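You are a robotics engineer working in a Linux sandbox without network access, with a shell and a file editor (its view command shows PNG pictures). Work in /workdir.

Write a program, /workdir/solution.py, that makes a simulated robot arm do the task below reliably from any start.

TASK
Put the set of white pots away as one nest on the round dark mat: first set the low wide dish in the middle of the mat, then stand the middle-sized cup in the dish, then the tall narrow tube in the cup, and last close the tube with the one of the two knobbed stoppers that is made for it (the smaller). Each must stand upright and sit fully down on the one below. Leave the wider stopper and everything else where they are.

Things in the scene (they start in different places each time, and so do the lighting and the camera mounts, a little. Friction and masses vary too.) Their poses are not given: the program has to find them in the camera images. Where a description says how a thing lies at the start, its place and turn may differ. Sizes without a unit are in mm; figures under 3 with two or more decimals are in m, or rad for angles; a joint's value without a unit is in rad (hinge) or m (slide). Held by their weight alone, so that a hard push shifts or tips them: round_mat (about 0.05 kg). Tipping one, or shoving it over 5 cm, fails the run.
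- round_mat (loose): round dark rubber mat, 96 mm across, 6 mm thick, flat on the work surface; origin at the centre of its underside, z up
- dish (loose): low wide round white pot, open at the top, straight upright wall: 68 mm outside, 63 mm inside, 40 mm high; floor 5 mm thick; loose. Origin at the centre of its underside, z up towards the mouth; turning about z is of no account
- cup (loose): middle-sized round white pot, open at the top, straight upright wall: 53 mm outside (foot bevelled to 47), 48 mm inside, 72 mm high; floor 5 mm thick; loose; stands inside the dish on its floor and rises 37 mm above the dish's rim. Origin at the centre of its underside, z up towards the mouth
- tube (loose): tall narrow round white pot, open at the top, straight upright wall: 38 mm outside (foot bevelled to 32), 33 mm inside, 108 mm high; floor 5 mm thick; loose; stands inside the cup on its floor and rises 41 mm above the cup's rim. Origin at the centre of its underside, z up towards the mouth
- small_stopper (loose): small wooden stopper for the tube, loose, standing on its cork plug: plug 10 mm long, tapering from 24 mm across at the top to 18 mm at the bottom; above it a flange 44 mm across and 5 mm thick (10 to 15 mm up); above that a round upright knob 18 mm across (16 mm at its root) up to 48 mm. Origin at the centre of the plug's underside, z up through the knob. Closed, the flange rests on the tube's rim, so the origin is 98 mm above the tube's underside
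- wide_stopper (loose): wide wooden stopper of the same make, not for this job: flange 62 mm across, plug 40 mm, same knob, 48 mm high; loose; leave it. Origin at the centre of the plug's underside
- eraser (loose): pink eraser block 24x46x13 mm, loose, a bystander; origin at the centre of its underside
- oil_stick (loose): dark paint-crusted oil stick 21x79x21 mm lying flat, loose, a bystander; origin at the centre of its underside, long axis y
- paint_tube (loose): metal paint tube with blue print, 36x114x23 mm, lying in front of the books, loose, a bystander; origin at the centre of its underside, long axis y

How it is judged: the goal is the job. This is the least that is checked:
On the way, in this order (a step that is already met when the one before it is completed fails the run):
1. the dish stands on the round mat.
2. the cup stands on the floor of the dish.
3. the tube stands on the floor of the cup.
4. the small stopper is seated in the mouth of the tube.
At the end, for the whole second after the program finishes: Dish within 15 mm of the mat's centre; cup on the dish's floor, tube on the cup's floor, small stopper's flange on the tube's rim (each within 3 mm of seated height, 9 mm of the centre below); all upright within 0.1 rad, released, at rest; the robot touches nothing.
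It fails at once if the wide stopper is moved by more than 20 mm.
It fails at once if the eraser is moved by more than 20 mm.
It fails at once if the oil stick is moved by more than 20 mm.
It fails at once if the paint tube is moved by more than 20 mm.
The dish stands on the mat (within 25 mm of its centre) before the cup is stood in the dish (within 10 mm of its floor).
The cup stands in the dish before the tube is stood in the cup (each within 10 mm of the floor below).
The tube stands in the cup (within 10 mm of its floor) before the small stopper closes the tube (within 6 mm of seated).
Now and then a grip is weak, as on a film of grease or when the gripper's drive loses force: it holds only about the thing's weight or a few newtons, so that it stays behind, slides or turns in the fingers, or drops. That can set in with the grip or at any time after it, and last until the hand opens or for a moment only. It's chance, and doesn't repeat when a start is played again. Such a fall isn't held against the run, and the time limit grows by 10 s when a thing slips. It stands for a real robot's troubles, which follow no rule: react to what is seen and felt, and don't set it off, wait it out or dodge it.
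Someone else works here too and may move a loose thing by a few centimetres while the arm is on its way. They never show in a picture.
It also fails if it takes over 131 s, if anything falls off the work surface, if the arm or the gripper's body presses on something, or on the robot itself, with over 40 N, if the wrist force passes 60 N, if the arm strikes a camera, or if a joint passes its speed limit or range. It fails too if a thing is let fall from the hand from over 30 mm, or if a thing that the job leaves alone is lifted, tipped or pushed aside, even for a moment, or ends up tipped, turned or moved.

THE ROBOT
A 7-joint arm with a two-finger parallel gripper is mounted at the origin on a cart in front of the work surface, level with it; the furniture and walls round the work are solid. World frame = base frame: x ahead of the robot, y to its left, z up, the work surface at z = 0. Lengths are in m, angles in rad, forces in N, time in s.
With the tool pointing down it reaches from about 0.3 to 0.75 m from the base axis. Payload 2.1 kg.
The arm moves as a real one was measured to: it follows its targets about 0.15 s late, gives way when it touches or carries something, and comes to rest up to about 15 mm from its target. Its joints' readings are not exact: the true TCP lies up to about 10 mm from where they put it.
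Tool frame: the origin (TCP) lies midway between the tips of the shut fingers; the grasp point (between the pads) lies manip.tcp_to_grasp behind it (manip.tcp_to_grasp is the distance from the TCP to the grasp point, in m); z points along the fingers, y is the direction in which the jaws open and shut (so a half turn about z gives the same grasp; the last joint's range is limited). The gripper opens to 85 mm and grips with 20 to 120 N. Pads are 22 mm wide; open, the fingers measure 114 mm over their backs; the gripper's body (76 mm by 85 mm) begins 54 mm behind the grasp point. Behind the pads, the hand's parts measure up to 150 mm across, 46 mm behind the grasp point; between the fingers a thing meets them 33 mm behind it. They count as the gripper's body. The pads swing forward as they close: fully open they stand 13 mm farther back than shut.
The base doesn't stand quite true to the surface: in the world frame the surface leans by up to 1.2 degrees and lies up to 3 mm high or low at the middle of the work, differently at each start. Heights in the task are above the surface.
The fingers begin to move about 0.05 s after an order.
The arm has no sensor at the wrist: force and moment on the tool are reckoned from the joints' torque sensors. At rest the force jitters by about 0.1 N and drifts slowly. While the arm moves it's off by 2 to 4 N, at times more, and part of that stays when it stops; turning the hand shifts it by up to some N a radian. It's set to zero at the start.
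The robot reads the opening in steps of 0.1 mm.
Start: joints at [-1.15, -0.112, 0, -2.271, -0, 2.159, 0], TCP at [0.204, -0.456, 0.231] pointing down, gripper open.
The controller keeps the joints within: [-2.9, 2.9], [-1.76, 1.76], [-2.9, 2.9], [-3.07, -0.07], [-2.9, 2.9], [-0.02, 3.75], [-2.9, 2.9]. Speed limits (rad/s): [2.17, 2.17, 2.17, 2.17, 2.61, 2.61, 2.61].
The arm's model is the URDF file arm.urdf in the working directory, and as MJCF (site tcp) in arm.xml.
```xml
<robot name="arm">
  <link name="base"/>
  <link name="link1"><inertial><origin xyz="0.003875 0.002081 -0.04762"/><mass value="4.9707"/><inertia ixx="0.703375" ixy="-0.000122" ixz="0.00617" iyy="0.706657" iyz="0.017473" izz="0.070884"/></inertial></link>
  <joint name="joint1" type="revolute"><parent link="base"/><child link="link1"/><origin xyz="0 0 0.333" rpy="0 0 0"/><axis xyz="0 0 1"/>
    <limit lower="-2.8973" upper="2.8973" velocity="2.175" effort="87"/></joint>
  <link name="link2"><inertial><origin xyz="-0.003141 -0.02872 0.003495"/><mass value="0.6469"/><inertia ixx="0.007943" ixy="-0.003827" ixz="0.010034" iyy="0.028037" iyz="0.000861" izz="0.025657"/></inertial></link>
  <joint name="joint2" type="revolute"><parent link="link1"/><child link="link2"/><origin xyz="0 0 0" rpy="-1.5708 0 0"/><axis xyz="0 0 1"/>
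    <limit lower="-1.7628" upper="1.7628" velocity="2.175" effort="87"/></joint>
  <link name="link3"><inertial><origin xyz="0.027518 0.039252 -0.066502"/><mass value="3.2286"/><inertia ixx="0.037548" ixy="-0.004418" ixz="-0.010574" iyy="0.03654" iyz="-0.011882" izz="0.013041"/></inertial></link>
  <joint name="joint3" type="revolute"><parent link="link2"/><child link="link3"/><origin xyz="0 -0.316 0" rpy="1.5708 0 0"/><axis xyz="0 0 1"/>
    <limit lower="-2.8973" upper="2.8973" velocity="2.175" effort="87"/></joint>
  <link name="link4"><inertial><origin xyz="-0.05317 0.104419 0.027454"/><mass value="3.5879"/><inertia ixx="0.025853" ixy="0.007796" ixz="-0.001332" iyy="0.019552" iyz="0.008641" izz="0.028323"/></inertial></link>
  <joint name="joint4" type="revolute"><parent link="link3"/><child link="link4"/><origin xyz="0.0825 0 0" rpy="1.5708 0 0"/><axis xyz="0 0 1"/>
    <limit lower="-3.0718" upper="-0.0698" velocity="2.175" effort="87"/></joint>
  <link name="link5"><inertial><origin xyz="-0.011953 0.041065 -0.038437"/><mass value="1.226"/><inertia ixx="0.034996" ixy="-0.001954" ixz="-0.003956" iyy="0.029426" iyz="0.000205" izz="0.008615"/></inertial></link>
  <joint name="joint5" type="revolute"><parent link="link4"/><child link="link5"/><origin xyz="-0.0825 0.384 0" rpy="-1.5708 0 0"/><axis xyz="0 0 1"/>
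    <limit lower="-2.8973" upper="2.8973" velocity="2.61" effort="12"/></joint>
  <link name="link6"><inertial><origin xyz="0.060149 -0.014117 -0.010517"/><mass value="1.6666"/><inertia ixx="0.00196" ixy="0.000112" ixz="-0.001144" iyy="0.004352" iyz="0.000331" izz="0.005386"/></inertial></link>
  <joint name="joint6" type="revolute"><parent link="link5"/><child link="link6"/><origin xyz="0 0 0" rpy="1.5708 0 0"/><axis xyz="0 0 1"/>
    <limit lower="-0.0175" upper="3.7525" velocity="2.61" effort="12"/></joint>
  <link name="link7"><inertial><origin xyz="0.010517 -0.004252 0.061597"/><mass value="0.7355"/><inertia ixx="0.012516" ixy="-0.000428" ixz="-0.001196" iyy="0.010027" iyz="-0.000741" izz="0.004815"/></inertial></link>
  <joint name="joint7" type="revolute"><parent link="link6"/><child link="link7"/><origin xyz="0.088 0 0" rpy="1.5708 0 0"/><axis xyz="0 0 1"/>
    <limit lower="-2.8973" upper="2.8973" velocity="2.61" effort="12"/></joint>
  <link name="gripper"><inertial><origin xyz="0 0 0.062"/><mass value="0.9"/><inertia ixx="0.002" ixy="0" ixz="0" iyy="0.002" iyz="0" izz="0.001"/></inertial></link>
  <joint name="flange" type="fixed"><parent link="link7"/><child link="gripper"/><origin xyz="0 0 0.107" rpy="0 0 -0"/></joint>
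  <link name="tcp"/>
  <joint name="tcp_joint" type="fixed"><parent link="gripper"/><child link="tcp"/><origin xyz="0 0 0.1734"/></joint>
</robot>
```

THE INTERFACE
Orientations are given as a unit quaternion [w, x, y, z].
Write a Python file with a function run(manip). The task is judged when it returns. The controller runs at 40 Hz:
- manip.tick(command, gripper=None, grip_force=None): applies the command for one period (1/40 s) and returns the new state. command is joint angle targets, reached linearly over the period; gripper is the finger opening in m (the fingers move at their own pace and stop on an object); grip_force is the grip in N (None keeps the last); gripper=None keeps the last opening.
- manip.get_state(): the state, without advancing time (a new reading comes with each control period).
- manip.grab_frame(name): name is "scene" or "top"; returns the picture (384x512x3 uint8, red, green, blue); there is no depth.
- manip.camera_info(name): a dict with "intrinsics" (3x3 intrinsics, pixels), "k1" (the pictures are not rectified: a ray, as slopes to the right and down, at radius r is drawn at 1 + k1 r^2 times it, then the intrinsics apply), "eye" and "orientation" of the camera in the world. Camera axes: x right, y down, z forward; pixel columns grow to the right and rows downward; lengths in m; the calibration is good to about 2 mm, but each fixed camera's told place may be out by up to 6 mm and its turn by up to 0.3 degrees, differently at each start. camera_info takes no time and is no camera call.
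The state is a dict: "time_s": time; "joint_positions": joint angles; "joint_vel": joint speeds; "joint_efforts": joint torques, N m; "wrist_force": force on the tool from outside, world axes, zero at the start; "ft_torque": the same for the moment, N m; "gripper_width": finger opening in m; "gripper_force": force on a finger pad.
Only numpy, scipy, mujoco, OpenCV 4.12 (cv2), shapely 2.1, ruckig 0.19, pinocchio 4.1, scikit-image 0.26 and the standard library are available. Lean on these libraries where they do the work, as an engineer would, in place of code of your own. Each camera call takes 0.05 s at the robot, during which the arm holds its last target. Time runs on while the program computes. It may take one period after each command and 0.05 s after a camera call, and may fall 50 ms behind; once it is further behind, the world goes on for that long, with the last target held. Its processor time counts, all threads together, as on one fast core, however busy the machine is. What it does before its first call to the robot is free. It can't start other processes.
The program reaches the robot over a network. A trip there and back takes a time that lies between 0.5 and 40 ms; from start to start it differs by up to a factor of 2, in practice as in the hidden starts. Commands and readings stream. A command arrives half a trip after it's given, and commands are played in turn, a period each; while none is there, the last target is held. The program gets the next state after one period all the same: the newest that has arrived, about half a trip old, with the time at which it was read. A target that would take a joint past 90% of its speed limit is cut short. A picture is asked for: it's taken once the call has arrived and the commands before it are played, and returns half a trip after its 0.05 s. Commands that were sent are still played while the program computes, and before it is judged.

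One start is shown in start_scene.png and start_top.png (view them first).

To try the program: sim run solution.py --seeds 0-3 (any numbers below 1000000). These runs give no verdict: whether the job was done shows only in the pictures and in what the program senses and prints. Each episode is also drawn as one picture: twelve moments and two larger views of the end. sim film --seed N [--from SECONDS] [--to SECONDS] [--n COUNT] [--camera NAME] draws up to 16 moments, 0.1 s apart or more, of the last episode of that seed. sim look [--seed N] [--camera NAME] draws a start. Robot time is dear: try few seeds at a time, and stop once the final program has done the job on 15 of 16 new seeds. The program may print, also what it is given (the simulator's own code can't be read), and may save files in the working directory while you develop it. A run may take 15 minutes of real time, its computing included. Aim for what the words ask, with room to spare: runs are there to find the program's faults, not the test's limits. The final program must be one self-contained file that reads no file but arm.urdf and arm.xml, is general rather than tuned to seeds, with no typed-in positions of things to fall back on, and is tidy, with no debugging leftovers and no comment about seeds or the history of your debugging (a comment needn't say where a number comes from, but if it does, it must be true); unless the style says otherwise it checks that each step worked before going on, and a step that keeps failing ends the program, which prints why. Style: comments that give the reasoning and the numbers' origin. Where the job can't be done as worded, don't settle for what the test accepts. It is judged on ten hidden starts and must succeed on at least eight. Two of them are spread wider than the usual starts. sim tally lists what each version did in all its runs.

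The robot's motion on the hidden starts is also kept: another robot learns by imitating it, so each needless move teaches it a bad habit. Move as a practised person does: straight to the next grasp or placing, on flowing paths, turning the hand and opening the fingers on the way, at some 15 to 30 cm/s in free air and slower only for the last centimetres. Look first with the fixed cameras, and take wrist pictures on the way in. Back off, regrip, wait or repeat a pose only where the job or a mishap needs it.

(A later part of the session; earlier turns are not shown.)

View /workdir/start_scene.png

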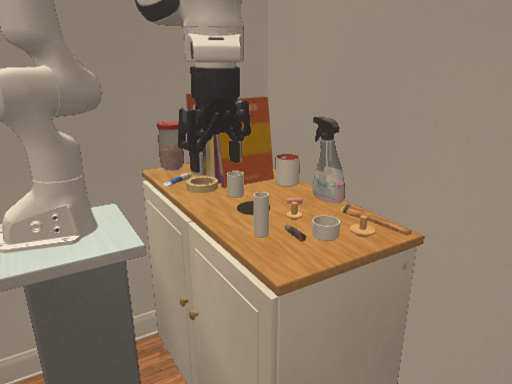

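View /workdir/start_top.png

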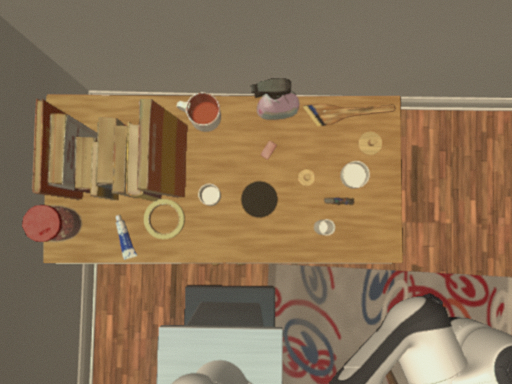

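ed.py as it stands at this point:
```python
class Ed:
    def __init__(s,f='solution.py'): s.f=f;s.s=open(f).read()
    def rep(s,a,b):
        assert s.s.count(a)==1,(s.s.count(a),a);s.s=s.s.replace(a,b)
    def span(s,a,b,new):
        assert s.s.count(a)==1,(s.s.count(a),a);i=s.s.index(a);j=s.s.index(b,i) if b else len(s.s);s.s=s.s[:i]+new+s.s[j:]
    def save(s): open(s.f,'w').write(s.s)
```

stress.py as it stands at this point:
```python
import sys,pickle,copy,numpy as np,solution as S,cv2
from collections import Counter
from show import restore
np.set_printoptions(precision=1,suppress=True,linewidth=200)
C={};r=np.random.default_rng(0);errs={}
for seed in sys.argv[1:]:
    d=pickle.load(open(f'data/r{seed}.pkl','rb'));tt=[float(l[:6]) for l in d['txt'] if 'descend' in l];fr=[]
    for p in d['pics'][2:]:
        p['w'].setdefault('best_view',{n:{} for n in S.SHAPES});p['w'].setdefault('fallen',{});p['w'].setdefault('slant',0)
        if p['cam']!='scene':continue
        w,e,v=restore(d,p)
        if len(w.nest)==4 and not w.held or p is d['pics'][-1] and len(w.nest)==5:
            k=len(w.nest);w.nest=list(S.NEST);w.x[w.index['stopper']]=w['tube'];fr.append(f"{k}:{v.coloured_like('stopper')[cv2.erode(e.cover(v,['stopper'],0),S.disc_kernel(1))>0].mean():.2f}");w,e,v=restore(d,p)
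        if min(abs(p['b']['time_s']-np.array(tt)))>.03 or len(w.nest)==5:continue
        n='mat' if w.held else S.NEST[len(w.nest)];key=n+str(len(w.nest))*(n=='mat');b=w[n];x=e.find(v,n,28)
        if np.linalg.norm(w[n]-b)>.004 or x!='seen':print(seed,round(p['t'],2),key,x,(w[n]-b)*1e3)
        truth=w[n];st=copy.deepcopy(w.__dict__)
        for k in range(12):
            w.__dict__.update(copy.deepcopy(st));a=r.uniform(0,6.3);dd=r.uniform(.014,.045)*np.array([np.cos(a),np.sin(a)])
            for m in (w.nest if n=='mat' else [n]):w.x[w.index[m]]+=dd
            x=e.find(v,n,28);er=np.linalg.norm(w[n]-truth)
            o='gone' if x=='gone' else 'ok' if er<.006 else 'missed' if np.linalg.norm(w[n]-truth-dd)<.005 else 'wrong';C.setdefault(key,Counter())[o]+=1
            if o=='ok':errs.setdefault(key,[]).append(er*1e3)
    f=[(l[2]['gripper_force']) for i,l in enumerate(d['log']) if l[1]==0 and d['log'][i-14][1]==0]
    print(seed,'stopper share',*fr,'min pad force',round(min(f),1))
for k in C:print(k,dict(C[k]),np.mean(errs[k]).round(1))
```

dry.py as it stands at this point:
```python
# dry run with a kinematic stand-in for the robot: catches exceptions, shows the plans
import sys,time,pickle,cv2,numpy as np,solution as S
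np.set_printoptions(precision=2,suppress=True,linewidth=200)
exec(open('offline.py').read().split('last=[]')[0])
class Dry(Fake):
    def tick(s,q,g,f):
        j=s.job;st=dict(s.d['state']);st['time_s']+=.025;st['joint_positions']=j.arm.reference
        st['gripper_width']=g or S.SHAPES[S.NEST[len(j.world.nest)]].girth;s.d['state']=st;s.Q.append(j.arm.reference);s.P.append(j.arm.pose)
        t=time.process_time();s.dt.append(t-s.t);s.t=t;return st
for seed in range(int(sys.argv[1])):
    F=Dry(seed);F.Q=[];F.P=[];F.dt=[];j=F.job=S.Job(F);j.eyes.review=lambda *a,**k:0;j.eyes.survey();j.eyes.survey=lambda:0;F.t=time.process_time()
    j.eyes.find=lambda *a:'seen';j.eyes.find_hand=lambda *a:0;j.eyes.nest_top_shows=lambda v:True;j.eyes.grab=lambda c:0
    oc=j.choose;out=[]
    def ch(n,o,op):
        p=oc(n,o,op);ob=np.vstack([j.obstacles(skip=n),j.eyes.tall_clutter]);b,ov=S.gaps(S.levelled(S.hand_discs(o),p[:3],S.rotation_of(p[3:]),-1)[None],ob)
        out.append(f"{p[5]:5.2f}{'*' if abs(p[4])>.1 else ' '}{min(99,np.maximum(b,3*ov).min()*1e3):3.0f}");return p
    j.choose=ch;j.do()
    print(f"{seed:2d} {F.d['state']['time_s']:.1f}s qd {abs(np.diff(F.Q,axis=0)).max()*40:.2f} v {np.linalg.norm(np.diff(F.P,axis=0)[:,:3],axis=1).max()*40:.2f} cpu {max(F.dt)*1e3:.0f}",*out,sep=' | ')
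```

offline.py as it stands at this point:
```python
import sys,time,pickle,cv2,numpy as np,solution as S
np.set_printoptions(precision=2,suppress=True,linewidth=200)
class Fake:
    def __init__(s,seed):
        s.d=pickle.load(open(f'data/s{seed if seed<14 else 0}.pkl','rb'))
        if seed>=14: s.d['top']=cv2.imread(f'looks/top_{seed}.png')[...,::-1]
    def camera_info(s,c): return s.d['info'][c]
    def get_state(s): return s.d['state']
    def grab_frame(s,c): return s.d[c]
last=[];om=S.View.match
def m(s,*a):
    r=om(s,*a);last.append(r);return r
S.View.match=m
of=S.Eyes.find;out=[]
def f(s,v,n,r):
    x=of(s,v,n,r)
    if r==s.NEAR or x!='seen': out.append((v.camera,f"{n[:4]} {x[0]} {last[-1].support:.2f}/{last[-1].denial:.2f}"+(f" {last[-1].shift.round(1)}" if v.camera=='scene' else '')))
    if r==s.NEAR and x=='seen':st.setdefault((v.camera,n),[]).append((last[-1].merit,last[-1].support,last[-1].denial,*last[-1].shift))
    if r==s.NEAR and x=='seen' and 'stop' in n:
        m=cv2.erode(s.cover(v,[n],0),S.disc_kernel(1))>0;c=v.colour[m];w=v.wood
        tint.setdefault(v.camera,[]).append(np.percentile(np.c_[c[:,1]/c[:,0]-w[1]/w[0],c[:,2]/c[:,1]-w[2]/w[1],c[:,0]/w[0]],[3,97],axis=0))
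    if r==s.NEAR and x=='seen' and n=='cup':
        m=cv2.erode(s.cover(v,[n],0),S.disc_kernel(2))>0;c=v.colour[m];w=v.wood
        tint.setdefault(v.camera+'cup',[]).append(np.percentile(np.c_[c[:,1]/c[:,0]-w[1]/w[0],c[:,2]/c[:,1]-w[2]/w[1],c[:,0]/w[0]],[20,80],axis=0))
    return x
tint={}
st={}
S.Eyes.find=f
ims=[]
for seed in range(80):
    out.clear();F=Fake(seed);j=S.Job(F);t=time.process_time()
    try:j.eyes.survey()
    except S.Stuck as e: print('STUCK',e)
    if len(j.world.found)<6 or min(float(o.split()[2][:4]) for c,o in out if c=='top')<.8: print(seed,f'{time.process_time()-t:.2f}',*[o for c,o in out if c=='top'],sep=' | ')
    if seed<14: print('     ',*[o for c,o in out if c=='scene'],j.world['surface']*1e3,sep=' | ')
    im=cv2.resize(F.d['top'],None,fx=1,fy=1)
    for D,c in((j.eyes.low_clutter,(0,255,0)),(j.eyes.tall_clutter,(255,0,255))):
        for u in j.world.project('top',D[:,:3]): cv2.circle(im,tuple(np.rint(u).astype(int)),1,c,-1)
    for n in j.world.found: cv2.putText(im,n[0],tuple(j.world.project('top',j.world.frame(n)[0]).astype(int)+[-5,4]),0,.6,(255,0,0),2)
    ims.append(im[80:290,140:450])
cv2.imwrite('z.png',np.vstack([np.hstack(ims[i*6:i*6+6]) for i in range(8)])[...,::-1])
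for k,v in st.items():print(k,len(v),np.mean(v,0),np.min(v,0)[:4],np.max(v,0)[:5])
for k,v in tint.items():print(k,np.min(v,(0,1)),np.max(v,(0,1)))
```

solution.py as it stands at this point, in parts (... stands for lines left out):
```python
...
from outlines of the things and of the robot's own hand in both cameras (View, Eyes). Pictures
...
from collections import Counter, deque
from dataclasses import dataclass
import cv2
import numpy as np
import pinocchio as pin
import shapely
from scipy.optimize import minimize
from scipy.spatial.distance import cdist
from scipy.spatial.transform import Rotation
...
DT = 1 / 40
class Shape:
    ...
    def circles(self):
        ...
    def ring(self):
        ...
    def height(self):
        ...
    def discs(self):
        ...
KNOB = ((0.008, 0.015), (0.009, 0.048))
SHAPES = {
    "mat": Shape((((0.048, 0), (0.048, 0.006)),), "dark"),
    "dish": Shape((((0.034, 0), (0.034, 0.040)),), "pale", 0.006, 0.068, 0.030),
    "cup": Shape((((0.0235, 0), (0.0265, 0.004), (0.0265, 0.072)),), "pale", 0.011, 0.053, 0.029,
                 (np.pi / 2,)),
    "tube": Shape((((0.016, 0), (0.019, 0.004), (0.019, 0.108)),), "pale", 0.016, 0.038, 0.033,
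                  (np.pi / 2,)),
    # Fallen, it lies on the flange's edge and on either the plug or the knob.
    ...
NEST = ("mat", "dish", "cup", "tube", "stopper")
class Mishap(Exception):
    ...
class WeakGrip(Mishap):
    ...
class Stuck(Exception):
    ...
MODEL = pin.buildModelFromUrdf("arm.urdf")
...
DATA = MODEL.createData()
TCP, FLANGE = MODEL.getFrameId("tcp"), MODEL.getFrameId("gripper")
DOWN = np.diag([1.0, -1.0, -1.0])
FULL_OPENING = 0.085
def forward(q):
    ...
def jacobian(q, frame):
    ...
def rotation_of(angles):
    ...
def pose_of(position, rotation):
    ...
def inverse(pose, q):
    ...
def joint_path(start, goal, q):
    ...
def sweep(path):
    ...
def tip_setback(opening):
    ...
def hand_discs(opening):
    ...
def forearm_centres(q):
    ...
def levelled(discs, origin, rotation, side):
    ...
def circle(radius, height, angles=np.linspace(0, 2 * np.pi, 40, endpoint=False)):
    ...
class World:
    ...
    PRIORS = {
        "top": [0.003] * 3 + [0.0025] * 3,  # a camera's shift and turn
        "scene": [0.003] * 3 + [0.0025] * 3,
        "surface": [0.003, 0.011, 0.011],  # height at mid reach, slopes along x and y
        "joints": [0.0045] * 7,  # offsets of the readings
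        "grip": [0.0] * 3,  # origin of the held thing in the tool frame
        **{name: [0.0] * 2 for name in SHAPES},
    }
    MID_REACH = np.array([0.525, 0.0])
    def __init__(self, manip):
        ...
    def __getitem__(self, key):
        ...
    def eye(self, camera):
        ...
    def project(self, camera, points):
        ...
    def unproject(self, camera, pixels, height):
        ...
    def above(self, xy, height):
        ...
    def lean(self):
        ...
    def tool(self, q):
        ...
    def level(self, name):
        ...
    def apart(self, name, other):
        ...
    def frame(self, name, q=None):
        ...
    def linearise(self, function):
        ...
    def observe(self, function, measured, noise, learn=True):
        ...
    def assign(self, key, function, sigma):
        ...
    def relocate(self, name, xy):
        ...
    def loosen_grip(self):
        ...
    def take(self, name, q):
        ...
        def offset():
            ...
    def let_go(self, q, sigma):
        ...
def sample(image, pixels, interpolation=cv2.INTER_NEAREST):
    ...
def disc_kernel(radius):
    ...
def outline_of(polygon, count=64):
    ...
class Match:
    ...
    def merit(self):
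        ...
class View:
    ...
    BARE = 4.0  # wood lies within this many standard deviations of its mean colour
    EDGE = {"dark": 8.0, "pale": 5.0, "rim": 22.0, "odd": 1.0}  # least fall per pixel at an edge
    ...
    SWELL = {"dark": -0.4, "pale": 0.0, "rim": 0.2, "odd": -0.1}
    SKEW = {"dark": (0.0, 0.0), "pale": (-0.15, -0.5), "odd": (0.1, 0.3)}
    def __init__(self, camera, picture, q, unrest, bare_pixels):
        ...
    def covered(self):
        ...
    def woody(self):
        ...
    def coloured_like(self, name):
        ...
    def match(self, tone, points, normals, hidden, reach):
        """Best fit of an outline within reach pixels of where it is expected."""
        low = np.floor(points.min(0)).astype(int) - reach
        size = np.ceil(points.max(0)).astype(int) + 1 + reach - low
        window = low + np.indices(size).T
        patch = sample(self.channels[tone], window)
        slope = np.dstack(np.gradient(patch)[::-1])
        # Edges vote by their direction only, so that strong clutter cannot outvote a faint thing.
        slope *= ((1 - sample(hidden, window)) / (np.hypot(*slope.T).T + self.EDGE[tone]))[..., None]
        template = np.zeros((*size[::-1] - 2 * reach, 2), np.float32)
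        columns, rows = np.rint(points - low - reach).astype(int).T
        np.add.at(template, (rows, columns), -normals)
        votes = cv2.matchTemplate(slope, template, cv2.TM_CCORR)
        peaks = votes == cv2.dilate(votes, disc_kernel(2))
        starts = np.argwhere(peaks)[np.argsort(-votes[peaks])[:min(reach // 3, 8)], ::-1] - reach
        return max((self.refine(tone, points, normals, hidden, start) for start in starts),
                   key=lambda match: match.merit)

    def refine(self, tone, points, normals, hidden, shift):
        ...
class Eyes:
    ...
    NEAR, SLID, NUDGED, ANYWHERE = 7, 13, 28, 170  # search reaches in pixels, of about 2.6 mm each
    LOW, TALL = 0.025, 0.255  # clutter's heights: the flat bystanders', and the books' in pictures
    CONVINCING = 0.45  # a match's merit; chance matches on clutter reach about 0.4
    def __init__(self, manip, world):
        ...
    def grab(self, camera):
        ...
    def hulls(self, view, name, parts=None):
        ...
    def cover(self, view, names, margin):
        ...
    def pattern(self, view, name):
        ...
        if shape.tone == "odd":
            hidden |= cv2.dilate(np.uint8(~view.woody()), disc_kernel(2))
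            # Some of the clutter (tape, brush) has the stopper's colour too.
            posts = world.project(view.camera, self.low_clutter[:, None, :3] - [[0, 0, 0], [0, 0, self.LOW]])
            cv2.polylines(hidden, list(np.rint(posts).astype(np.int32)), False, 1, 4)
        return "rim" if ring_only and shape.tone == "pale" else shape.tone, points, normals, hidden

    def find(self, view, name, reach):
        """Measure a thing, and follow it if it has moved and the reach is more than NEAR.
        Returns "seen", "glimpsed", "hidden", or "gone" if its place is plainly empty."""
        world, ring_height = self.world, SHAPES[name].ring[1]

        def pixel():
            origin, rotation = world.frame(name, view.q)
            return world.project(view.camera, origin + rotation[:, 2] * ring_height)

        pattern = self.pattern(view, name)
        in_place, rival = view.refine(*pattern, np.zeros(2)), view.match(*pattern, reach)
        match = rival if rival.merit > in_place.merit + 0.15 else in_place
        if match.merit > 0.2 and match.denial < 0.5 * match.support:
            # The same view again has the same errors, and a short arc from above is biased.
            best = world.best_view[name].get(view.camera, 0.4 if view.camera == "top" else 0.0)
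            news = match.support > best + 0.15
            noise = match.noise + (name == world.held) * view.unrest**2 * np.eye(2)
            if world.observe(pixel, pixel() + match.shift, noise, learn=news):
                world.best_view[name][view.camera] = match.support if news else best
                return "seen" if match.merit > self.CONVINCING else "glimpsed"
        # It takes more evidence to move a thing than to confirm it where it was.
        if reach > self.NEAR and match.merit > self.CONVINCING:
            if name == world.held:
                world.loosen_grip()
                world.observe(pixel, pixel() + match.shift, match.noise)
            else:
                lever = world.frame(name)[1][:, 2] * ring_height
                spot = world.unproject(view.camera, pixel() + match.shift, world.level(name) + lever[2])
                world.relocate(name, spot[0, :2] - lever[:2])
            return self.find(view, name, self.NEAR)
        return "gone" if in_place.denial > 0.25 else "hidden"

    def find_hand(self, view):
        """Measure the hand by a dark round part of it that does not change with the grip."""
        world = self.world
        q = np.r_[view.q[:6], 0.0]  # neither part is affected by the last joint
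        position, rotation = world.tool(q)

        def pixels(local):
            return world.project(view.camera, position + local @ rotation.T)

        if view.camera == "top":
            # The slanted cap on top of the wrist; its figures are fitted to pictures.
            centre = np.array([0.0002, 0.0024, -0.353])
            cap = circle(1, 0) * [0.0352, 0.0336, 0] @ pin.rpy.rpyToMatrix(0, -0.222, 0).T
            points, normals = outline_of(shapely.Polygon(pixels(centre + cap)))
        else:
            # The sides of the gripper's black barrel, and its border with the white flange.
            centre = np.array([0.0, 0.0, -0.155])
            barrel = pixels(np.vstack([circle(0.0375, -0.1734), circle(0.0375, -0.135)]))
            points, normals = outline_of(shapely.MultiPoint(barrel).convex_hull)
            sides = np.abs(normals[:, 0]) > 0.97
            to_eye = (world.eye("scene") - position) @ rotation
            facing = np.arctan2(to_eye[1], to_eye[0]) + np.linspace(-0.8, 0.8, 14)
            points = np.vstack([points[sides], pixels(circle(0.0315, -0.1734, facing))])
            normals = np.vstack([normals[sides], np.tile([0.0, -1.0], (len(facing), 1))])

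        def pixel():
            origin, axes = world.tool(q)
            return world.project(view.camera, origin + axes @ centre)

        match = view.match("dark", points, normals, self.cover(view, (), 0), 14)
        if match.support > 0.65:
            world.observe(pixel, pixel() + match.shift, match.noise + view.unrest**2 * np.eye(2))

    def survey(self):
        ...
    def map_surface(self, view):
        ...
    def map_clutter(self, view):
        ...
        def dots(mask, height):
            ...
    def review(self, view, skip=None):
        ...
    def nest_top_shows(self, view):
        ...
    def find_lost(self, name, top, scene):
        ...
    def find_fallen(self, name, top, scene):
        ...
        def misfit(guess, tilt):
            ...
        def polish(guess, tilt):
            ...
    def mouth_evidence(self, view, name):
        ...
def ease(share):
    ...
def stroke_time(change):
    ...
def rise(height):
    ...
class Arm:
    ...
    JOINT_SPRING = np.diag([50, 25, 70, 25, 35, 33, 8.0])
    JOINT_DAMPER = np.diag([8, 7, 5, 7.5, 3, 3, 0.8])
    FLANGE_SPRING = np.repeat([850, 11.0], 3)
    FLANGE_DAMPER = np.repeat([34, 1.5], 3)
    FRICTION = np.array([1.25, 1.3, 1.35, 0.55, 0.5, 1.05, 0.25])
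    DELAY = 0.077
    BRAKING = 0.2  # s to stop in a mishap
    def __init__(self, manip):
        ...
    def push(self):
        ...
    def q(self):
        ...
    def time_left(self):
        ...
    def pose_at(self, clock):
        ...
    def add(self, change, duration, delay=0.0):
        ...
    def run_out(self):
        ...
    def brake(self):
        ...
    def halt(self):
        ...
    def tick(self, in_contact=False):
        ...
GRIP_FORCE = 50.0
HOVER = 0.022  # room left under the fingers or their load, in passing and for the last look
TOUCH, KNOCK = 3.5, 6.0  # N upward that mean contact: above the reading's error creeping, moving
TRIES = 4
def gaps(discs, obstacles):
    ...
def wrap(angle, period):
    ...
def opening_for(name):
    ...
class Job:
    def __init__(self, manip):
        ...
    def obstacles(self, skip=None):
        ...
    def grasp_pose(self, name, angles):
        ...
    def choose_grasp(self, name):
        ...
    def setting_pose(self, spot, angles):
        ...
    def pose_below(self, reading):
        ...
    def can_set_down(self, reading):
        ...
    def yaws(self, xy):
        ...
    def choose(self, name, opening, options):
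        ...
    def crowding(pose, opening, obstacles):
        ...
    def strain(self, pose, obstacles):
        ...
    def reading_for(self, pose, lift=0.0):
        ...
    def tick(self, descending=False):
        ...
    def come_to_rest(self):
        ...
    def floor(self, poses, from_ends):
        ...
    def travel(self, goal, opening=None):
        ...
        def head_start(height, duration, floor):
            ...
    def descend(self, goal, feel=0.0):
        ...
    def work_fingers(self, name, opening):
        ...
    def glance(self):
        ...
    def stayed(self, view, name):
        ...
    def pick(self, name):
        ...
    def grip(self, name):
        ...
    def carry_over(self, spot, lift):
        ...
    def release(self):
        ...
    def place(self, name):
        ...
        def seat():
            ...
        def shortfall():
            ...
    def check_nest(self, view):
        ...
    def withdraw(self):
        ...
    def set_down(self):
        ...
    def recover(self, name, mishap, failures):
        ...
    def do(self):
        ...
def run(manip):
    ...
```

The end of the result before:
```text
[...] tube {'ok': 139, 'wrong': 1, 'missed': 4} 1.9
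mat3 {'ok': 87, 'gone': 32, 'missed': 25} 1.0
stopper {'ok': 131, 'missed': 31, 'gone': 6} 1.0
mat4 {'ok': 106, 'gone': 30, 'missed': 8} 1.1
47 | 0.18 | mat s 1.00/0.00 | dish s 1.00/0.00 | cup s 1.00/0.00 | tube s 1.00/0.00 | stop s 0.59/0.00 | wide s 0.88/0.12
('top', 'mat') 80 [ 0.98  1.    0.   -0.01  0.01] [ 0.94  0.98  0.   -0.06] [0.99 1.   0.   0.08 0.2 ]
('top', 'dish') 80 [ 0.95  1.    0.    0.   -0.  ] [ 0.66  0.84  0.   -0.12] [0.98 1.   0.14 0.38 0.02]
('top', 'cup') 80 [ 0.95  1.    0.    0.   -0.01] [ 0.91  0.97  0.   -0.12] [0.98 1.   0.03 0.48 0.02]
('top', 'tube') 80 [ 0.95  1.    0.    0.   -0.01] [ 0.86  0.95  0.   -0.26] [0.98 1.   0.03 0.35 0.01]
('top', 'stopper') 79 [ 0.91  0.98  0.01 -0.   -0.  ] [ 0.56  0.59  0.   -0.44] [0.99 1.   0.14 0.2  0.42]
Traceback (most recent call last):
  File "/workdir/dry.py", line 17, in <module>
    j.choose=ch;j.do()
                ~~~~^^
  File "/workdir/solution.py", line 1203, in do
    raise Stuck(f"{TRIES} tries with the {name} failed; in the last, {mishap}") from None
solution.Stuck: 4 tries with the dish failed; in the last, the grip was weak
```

```bash
cd /workdir; wc -l solution.py; sed -i "s/st\['time_s'\]+=.025;/st['time_s']+=.025;st['gripper_force']=50;/" dry.py; python - <<'E'
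import pickle,numpy as np
for s in (5,8,9,11,12):
    d=pickle.load(open(f'/workdir/data/r{s}.pkl','rb'));L=d['log']
    print(s,[(round(l[2]['time_s'],2),round(l[2]['gripper_force']),round(l[2]['gripper_width']*1e3,1)) for i,l in enumerate(L) if l[1]==0 and L[i-14][1]==0 and l[2]['gripper_force']<45][::2][:30],[l[:18] for l in d['txt'] if 'take' in l or 'let go' in l])
E
python - <<'E'
import sys;sys.argv=['',*'2 3 4 6 5 8 9 10 11 12 40'.split()]
s=open('/workdir/stress.py').read()
s=s.replace("            x=e.find(v,n,28);er=","            pt=e.pattern(v,n);ip=v.refine(*pt,np.zeros(2));rv=v.match(*pt,28);ts=w.project('scene',w.above(truth,0))-w.project('scene',w.above(w[n],0));tm=v.refine(*pt,ts)\n            x=e.find(v,n,28);er=")
s=s.replace("            if o=='ok'","            if o!='ok' and (key in('dish','cup','tube','stopper','mat1') or k==0):print(seed,key,o,dd*1e3,*[f'{m.support:.2f}/{m.denial:.2f}' for m in(ip,rv,tm)],rv.shift-ts,round(er*1e3))\n            if o=='ok'")
s=s.replace("    print(seed,'stopper share'","    0 and print(seed,'stopper share'")
exec(s)
E
```

```text
1212 solution.py
5 [(21.78, 26, 16.9), (21.83, 8, 17.6), (21.88, 6, 17.6), (21.93, 6, 17.6), (21.98, 6, 17.6), (22.03, 6, 17.6), (22.08, 6, 17.6), (22.13, 6, 17.6), (22.18, 6, 17.6), (22.23, 6, 17.6), (22.28, 6, 17.6), (22.33, 6, 17.6), (22.38, 6, 17.6), (22.43, 6, 17.6), (22.48, 6, 17.6), (22.53, 6, 17.6), (22.58, 6, 17.6), (22.63, 6, 17.6), (22.68, 6, 17.6), (22.73, 6, 17.6), (22.78, 6, 17.6), (22.83, 6, 17.6), (22.95, 6, 17.6), (23.0, 6, 17.6), (23.05, 6, 17.6), (23.1, 6, 17.6), (23.15, 6, 17.6), (23.2, 6, 17.6), (23.25, 6, 17.6), (23.3, 6, 17.6)] ['  4.57 take dish [', '  7.33 *let go dis', ' 10.39 take cup [-', ' 12.95 *let go cup', ' 16.00 take tube [', ' 18.79 *let go tub', ' 21.58 take stoppe', ' 23.70 *let go sto']
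8 [(19.56, 26, 16.9), (19.61, 6, 17.6), (19.66, 4, 17.7)] ['  3.43 take dish [', '  5.65 *let go dis', '  8.69 take cup [-', ' 11.21 *let go cup', ' 13.72 take tube [', ' 16.17 *let go tub', ' 19.08 take stoppe', ' 21.10 *let go sto']
9 [(15.41, 34, 36.0), (15.46, 27, 36.1), (15.51, 26, 36.1), (15.56, 26, 36.1), (15.61, 26, 36.1), (15.66, 26, 36.1), (15.71, 26, 36.1), (15.76, 26, 36.1), (15.81, 26, 36.1), (15.86, 26, 36.1), (15.91, 26, 36.1), (15.96, 26, 36.1), (16.01, 26, 36.1), (16.06, 26, 36.1), (16.11, 26, 36.1), (16.16, 26, 36.1), (16.21, 26, 36.1), (16.26, 26, 36.1), (16.38, 26, 36.1), (16.43, 26, 36.1), (16.48, 26, 36.1), (16.52, 26, 36.1), (16.57, 26, 36.1), (16.62, 26, 36.1), (16.68, 26, 36.1), (16.73, 26, 36.1), (16.77, 26, 36.1), (16.82, 26, 36.1), (16.88, 26, 36.1), (16.93, 26, 36.1)] ['  4.71 take dish [', '  6.67 *let go dis', '  9.89 take cup [-', ' 12.58 *let go cup', ' 15.18 take tube [', ' 17.60 *let go tub', ' 21.23 take stoppe', ' 24.26 *let go sto']
11 [(15.22, 37, 36.0), (15.28, 28, 36.1), (15.32, 27, 36.1), (15.38, 27, 36.1), (15.43, 27, 36.1), (15.47, 27, 36.1), (15.53, 27, 36.1), (15.57, 27, 36.1), (15.62, 27, 36.1), (15.68, 27, 36.1), (15.72, 27, 36.1), (15.78, 27, 36.1), (15.82, 27, 36.1), (15.88, 27, 36.1), (15.93, 27, 36.1), (15.97, 27, 36.1), (16.02, 27, 36.1), (16.07, 27, 36.1), (16.12, 26, 36.1), (16.18, 26, 36.1), (16.23, 26, 36.1), (16.27, 27, 36.1), (16.32, 27, 36.1), (16.38, 27, 36.1), (16.43, 27, 36.1), (16.48, 27, 36.1), (16.52, 27, 36.1)] ['  4.17 take dish [', '  6.43 *let go dis', '  8.95 take cup [ ', ' 11.12 *let go cup', ' 13.71 take tube [', ' 16.55 *let go tub', ' 19.67 take stoppe', ' 21.96 *let go sto']
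12 [(14.42, 22, 36.2), (14.47, 6, 36.4), (14.52, 4, 36.4), (14.57, 4, 36.4)] ['  4.09 take dish [', '  5.73 *let go dis', '  8.72 take cup [-', ' 11.33 *let go cup', ' 14.22 take tube [', ' 16.43 *let go tub', ' 19.82 take stoppe', ' 22.93 *let go sto']
2 dish gone [-16.  -30.1] 0.05/0.58 0.56/0.11 0.56/0.11 [ 0.4 -0.1] 34
2 mat1 missed [24.  27.3] 0.09/0.16 0.56/0.14 0.56/0.14 [-0.5  0.7] 36
3 mat1 missed [-10.8 -21.3] 0.47/0.05 0.47/0.05 0.47/0.05 [ 0.  -0.1] 24
3 mat1 missed [ -6.6 -27.5] 0.16/0.14 0.42/0.08 0.42/0.08 [-0.1 -0.2] 28
3 mat1 missed [12.6 37. ] 0.12/0.17 0.48/0.06 0.48/0.06 [-0.3  0.6] 39
3 mat2 missed [-17.6  20.4] 0.11/0.25 0.42/0.05 0.42/0.05 [0.2 0.3] 27
3 mat3 gone [  0.9 -27.6] 0.12/0.34 0.27/0.03 0.27/0.03 [0.4 0.5] 28
3 mat4 gone [ 14.4 -28.7] 0.00/0.36 0.31/0.03 0.31/0.03 [0.2 0.4] 32
4 dish gone [-14.8 -39.6] 0.09/0.67 0.34/0.16 0.45/0.34 [  0.2 -14.1] 42
4 mat1 missed [14.9 28.5] 0.05/0.17 0.55/0.12 0.55/0.12 [0.7 0.8] 32
4 mat1 missed [25.7 21.3] 0.05/0.17 0.56/0.11 0.53/0.14 [0.4 0.8] 33
6 dish wrong [-17.4 -29.8] 0.30/0.39 0.50/0.00 0.61/0.20 [ -0.6 -11.7] 90
6 dish wrong [ -2.9 -38.6] 0.17/0.31 0.50/0.00 0.61/0.20 [ -0.6 -11.7] 90
6 mat3 gone [  1.4 -27.5] 0.09/0.42 0.36/0.00 0.36/0.00 [0.5 0.1] 27
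5 mat1 missed [29.7 17.3] 0.06/0.25 0.59/0.20 0.59/0.20 [-0.3  0.5] 34
5 mat1 missed [12.1 33.2] 0.05/0.22 0.59/0.20 0.58/0.23 [1.  0.5] 35
5 tube wrong [-16.1 -36.7] 0.69/0.00 0.81/0.00 0.81/0.00 [-0.   1.5] 33
8 dish gone [-17.7 -39.4] 0.06/0.61 0.48/0.31 0.47/0.31 [ 0.6 -0.9] 43
8 dish gone [-35.4 -13.7] 0.05/0.62 0.58/0.20 0.58/0.20 [ 0.3 -0.7] 38
8 dish gone [-23.7 -35.9] 0.16/0.61 0.48/0.31 0.47/0.31 [  0.6 -15. ] 43
8 mat1 missed [13.1 22.2] 0.48/0.05 0.52/0.03 0.53/0.02 [-0.8  0.1] 26
8 10.07 mat2 glimpsed [0. 0.]
8 mat2 missed [ 21.6 -20.3] 0.06/0.22 0.39/0.00 0.39/0.00 [-0.1  0.2] 30
8 tube missed [-4.4 43. ] 0.08/0.09 0.48/0.03 0.47/0.03 [ 0.4 -1.3] 43
8 tube missed [28.8 24.5] 0.09/0.22 0.48/0.03 0.47/0.03 [ 0.2 -1.3] 38
8 tube missed [28.3 28.8] 0.38/0.00 0.48/0.03 0.48/0.03 [ 0.2 -1.4] 40
8 tube missed [ 8.5 39.4] 0.20/0.05 0.48/0.03 0.48/0.03 [ 0.3 -1.4] 40
8 14.82 mat3 glimpsed [0. 0.]
8 mat3 missed [-14.9 -11.1] 0.41/0.00 0.41/0.00 0.41/0.00 [0.1 0.1] 19
9 dish gone [-24.3  -7.6] 0.17/0.55 0.48/0.05 0.48/0.05 [ 0.3 -0.1] 25
9 dish gone [-25.9 -30.6] 0.16/0.27 0.41/0.08 0.41/0.08 [ 0.5 -0.5] 40
9 mat1 gone [-31.7 -29.1] 0.08/0.55 0.55/0.30 0.55/0.30 [ 0.1 -0.9] 43
9 mat2 gone [ -9.3 -34.3] 0.14/0.47 0.31/0.00 0.31/0.00 [ 1. -0.] 36
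10 dish gone [ -6.7 -24.5] 0.05/0.58 0.64/0.22 0.64/0.36 [ 0. -1.] 25
10 dish gone [-38.8   0.6] 0.08/0.47 0.66/0.34 0.66/0.34 [0.2 1. ] 39
11 mat1 missed [10.7 40.3] 0.03/0.23 0.52/0.28 0.52/0.28 [0.5 0.7] 42
11 mat1 gone [39.5 19.8] 0.03/0.30 0.61/0.19 0.61/0.19 [-0.6  0.5] 44
11 mat2 gone [  4.1 -43.6] 0.03/0.53 0.39/0.02 0.38/0.03 [ 0.8 -0.3] 44
11 mat3 missed [16.5 38. ] 0.08/0.16 0.53/0.12 0.53/0.12 [0.5 0.6] 41
11 mat4 gone [-20.5 -15.6] 0.05/0.58 0.38/0.02 0.38/0.02 [-0.3 -0.4] 26
12 dish wrong [ 32.8 -26.8] 0.11/0.42 0.62/0.00 0.59/0.06 [ 38.5 -27. ] 252
12 dish missed [-15.5  -8. ] 0.53/0.11 0.56/0.08 0.56/0.08 [0.  0.2] 17
40 dish gone [-22.   -6.7] 0.08/0.62 0.52/0.16 0.52/0.16 [0.2 0.4] 23
40 dish missed [ 20.2 -39.2] 0.02/0.14 0.48/0.19 0.48/0.19 [0.2 0.6] 44
40 dish missed [ -6.4 -36.7] 0.09/0.25 0.48/0.19 0.48/0.19 [0.4 0.8] 37
40 dish gone [-15.6 -41. ] 0.19/0.28 0.45/0.20 0.45/0.20 [0.5 0.9] 44
40 dish missed [-11.3 -18. ] 0.48/0.19 0.48/0.19 0.48/0.19 [0.3 0.5] 21
40 dish missed [ -6.6 -34.2] 0.11/0.22 0.48/0.19 0.48/0.19 [0.4 0.7] 35
40 mat1 gone [-10.9 -29.9] 0.03/0.59 0.53/0.19 0.53/0.19 [-0.  -1.1] 32
40 mat1 gone [-22.4 -11.2] 0.08/0.58 0.58/0.16 0.58/0.16 [ 0.2 -0.8] 25
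40 mat1 gone [-22.9 -25.8] 0.05/0.58 0.53/0.19 0.53/0.19 [ 0.2 -1.1] 34
40 mat1 missed [34.4 24.6] 0.08/0.16 0.62/0.22 0.55/0.28 [-0.7  0.2] 42
40 tube missed [-14.2 -20. ] 0.47/0.02 0.56/0.00 0.55/0.00 [0.1 1.2] 24
40 tube missed [15.  24.3] 0.55/0.02 0.64/0.00 0.62/0.00 [0.1 0. ] 29
40 tube missed [16.3 26.7] 0.52/0.03 0.62/0.00 0.62/0.00 [ 0.1 -0. ] 31
dish {'ok': 113, 'gone': 11, 'wrong': 3, 'missed': 5} 1.7
mat1 {'ok': 116, 'missed': 11, 'gone': 5} 0.9
cup {'ok': 144} 1.5
mat2 {'ok': 81, 'gone': 28, 'missed': 23} 1.0
tube {'ok': 124, 'wrong': 1, 'missed': 7} 1.9
mat3 {'ok': 76, 'gone': 37, 'missed': 19} 1.0
stopper {'ok': 132} 1.0
mat4 {'ok': 96, 'gone': 25, 'missed': 11} 1.1
```

```bash
cd /workdir; python - <<'E'
from ed import Ed
e=Ed()
e.span("    def find(self, view","    def find_hand",'''    def ring_pixel(self, view, name):
        origin, rotation = self.world.frame(name, view.q)
        return self.world.project(view.camera, origin + rotation[:, 2] * SHAPES[name].ring[1])

    def confirm(self, view, name, match):
        """Tell whether a match agrees with where the thing is held to be, and learn from it."""
        if match.merit < 0.2 or match.denial > 0.5 * match.support:
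            return False
        # The same view again has the same errors, and a short arc from above is biased.
        views = self.world.best_view[name]
        news = match.support > views.get(view.camera, 0.4 if view.camera == "top" else 0.0) + 0.15
        noise = match.noise + (name == self.world.held) * view.unrest**2 * np.eye(2)
        agrees = self.world.observe(lambda: self.ring_pixel(view, name),
                                    self.ring_pixel(view, name) + match.shift, noise, learn=news)
        if agrees and news:
            views[view.camera] = match.support
        return agrees

    def follow(self, view, name, match, least_merit):
        """Move a thing to a match, if its outline as seen from that place fits well enough."""
        world = self.world
        if name == world.held:
            if match.merit < least_merit:
                return False
            world.loosen_grip()
            return self.confirm(view, name, match)
        lever = world.frame(name)[1][:, 2] * SHAPES[name].ring[1]
        spot = world.unproject(view.camera, self.ring_pixel(view, name) + match.shift,
                               world.level(name) + lever[2])
        before = world.x.copy(), world.cov.copy()
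        world.relocate(name, spot[0, :2] - lever[:2])
        match = view.refine(*self.pattern(view, name), np.zeros(2))
        if match.merit >= least_merit and self.confirm(view, name, match):
            return True
        world.x, world.cov = before
        return False

    def find(self, view, name, reach):
        """Measure a thing, and follow it if it has moved and the reach is more than NEAR.
        Returns "seen", "glimpsed", "hidden", or "gone" if its place is plainly empty."""
        pattern = self.pattern(view, name)
        # The scene camera looks down at some 23 degrees, which shortens the surface to 0.4.
        flat = view.camera == "scene" and reach >= self.NUDGED
        rival = view.match(*pattern, np.array([reach, int(0.4 * reach) if flat else reach]))
        in_place = view.refine(*pattern, np.zeros(2))
        match = rival if rival.merit > in_place.merit + 0.08 else in_place
        if self.confirm(view, name, match):
            return "seen" if match.merit > self.CONVINCING else "glimpsed"
        # It takes more evidence to move a thing than to confirm it, unless its place looks empty.
        least_merit = 0.3 if in_place.merit < 0 and flat else self.CONVINCING
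        if reach > self.NEAR and self.follow(view, name, match, least_merit):
            return "seen"
        return "gone" if in_place.denial > 0.25 else "hidden"

''')
e.rep('''within reach pixels of where''','''within reach (columns, rows) of where''')
e.rep("np.zeros((*size[::-1] - 2 * reach, 2), np.float32)","np.zeros((*(size - 2 * reach)[::-1], 2), np.float32)")
e.rep("min(reach // 3, 8)","min(np.max(reach) // 3, 8)")
e.save()
E
python - <<'E'
import sys;sys.argv=['',*'2 3 4 6 5 7 8 9 10 11 12 40'.split()]
s=open('/workdir/stress.py').read()
s=s.replace("            x=e.find(v,n,28);er=","            pt=e.pattern(v,n);ip=v.refine(*pt,np.zeros(2));rv=v.match(*pt,np.array([28,11]));ts=w.project('scene',w.above(truth,0))-w.project('scene',w.above(w[n],0));tm=v.refine(*pt,ts)\n            x=e.find(v,n,28);er=")
s=s.replace("            if o=='ok'","            if o!='ok' and seed!='7':print(seed,key,o,dd*1e3,*[f'{m.support:.2f}/{m.denial:.2f}' for m in(ip,rv,tm)],rv.shift-ts,round(er*1e3))\n            if o=='ok'")
s=s.replace("    print(seed,'stopper share'","    0 and print(seed,'stopper share'")
open('/workdir/stress2.py','w').write(s);exec(s)
E
sed -i "s/r==s.NEAR and x=='seen'/x=='seen'/; s/if r==s.NEAR or x!='seen'/if 1/" offline.py; python offline.py | tail -n +15 | head -20; python dry.py 2
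```

```text
7 20.31 stopper hidden [0. 0.]
7 23.53 stopper hidden [0. 0.]
7 29.7 stopper glimpsed [-0.2  0.1]
8 cup missed [ -4.4 -13.4] 0.97/0.00 0.97/0.00 0.98/0.00 [0.2 0.2] 14
8 10.07 mat2 glimpsed [0. 0.]
8 mat2 missed [  3.2 -13.9] 0.39/0.00 0.39/0.00 0.39/0.00 [-0.   0.1] 14
8 mat2 missed [-13.5  -6.1] 0.42/0.00 0.42/0.00 0.42/0.00 [0.1 0.1] 15
8 tube missed [10.6 12.7] 0.50/0.00 0.50/0.00 0.50/0.00 [ 0.2 -0.7] 17
8 14.82 mat3 glimpsed [0. 0.]
8 mat3 missed [ 1.  14.1] 0.33/0.03 0.38/0.00 0.38/0.00 [0.  0.5] 14
8 mat3 missed [ 0.4 15.3] 0.34/0.02 0.38/0.00 0.38/0.00 [0.  0.5] 15
8 mat3 missed [ 1.8 19.3] 0.34/0.00 0.36/0.02 0.38/0.00 [0.1 0.5] 19
dish {'ok': 144} 1.6
mat1 {'ok': 144} 0.8
cup {'ok': 155, 'missed': 1} 1.5
mat2 {'ok': 142, 'missed': 2} 1.1
tube {'ok': 143, 'missed': 1} 2.0
mat3 {'ok': 141, 'missed': 3} 1.1
stopper {'ok': 139, 'missed': 23, 'wrong': 6} 1.0
mat4 {'ok': 144} 1.1
47 | 0.16 | mat s 1.00/0.00 | dish s 1.00/0.00 | cup s 1.00/0.00 | tube s 1.00/0.00 | stop s 0.59/0.00 | wide s 0.94/0.06
('top', 'mat') 80 [  0.98   1.     0.    39.76 -37.4 ] [  0.94   0.98   0.   -35.56] [  0.99   1.     0.   118.31  11.49]
('top', 'dish') 80 [  0.95   1.     0.    41.13 -34.  ] [  0.73   0.89   0.   -43.08] [  0.98   1.     0.11 129.37  20.08]
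('top', 'cup') 80 [  0.95   1.     0.    35.3  -37.34] [  0.91   0.97   0.   -53.41] [  0.98   1.     0.03 138.54  25.18]
('top', 'tube') 80 [  0.95   1.     0.    43.27 -34.51] [  0.86   0.95   0.   -55.59] [  0.98   1.     0.03 143.27  32.  ]
('top', 'stopper') 80 [  0.91   0.98   0.01  44.01 -35.07] [   0.56    0.59    0.   -120.85] [  0.99   1.     0.12 140.93  25.23]
('top', 'wide stopper') 80 [  0.9    0.98   0.02  44.18 -34.06] [  0.55   0.8    0.   -42.77] [  0.99   1.     0.2  128.23  30.28]
('scene', 'mat') 19 [ 0.86  0.87  0.01 -0.64 -0.54] [ 0.56  0.56  0.   -5.61] [1.   1.   0.08 5.77 2.05]
('scene', 'dish') 19 [ 0.81  0.84  0.01 -0.31  0.14] [ 0.58  0.61  0.   -4.54] [0.99 1.   0.11 1.57 1.73]
('scene', 'cup') 16 [ 0.88  0.9   0.   -0.18  0.17] [ 0.69  0.7   0.   -7.06] [0.99 1.   0.02 5.68 1.25]
('scene', 'tube') 14 [ 0.77  0.8   0.01  0.2  -0.37] [ 0.55  0.58  0.   -0.49] [0.97 1.   0.09 4.08 0.55]
('scene', 'wide stopper') 15 [ 0.82  0.84  0.01 -0.88 -1.17] [ 0.52  0.61  0.   -7.83] [0.97 1.   0.11 0.61 0.76]
('scene', 'stopper') 8 [ 0.79  0.8   0.01 -0.12  0.2 ] [ 0.53  0.53  0.   -0.63] [1.   1.   0.05 0.17 2.05]
topcup [0.11 0.16 0.55] [0.29 0.43 1.49]
top [-0.   -0.05  0.64] [0.18 0.15 1.39]
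scenecup [0.1  0.2  0.59] [0.23 0.35 1.03]
scene [-0.07 -0.04  0.54] [0.23 0.32 1.28]
 0 21.4s qd 0.82 v 0.33 cpu 12 | -0.78  30 | -0.73  46 | -0.63  43 | -0.60  35 | -0.60  99 | -0.60  32 | -0.58  47 | -0.60  39
 1 23.1s qd 0.84 v 0.35 cpu 12 | -0.95  24 | -0.81  39 | -0.80  33 | -0.81  35 | -0.74  54 | -0.68  32 | -0.63  78 | -0.55  39
```

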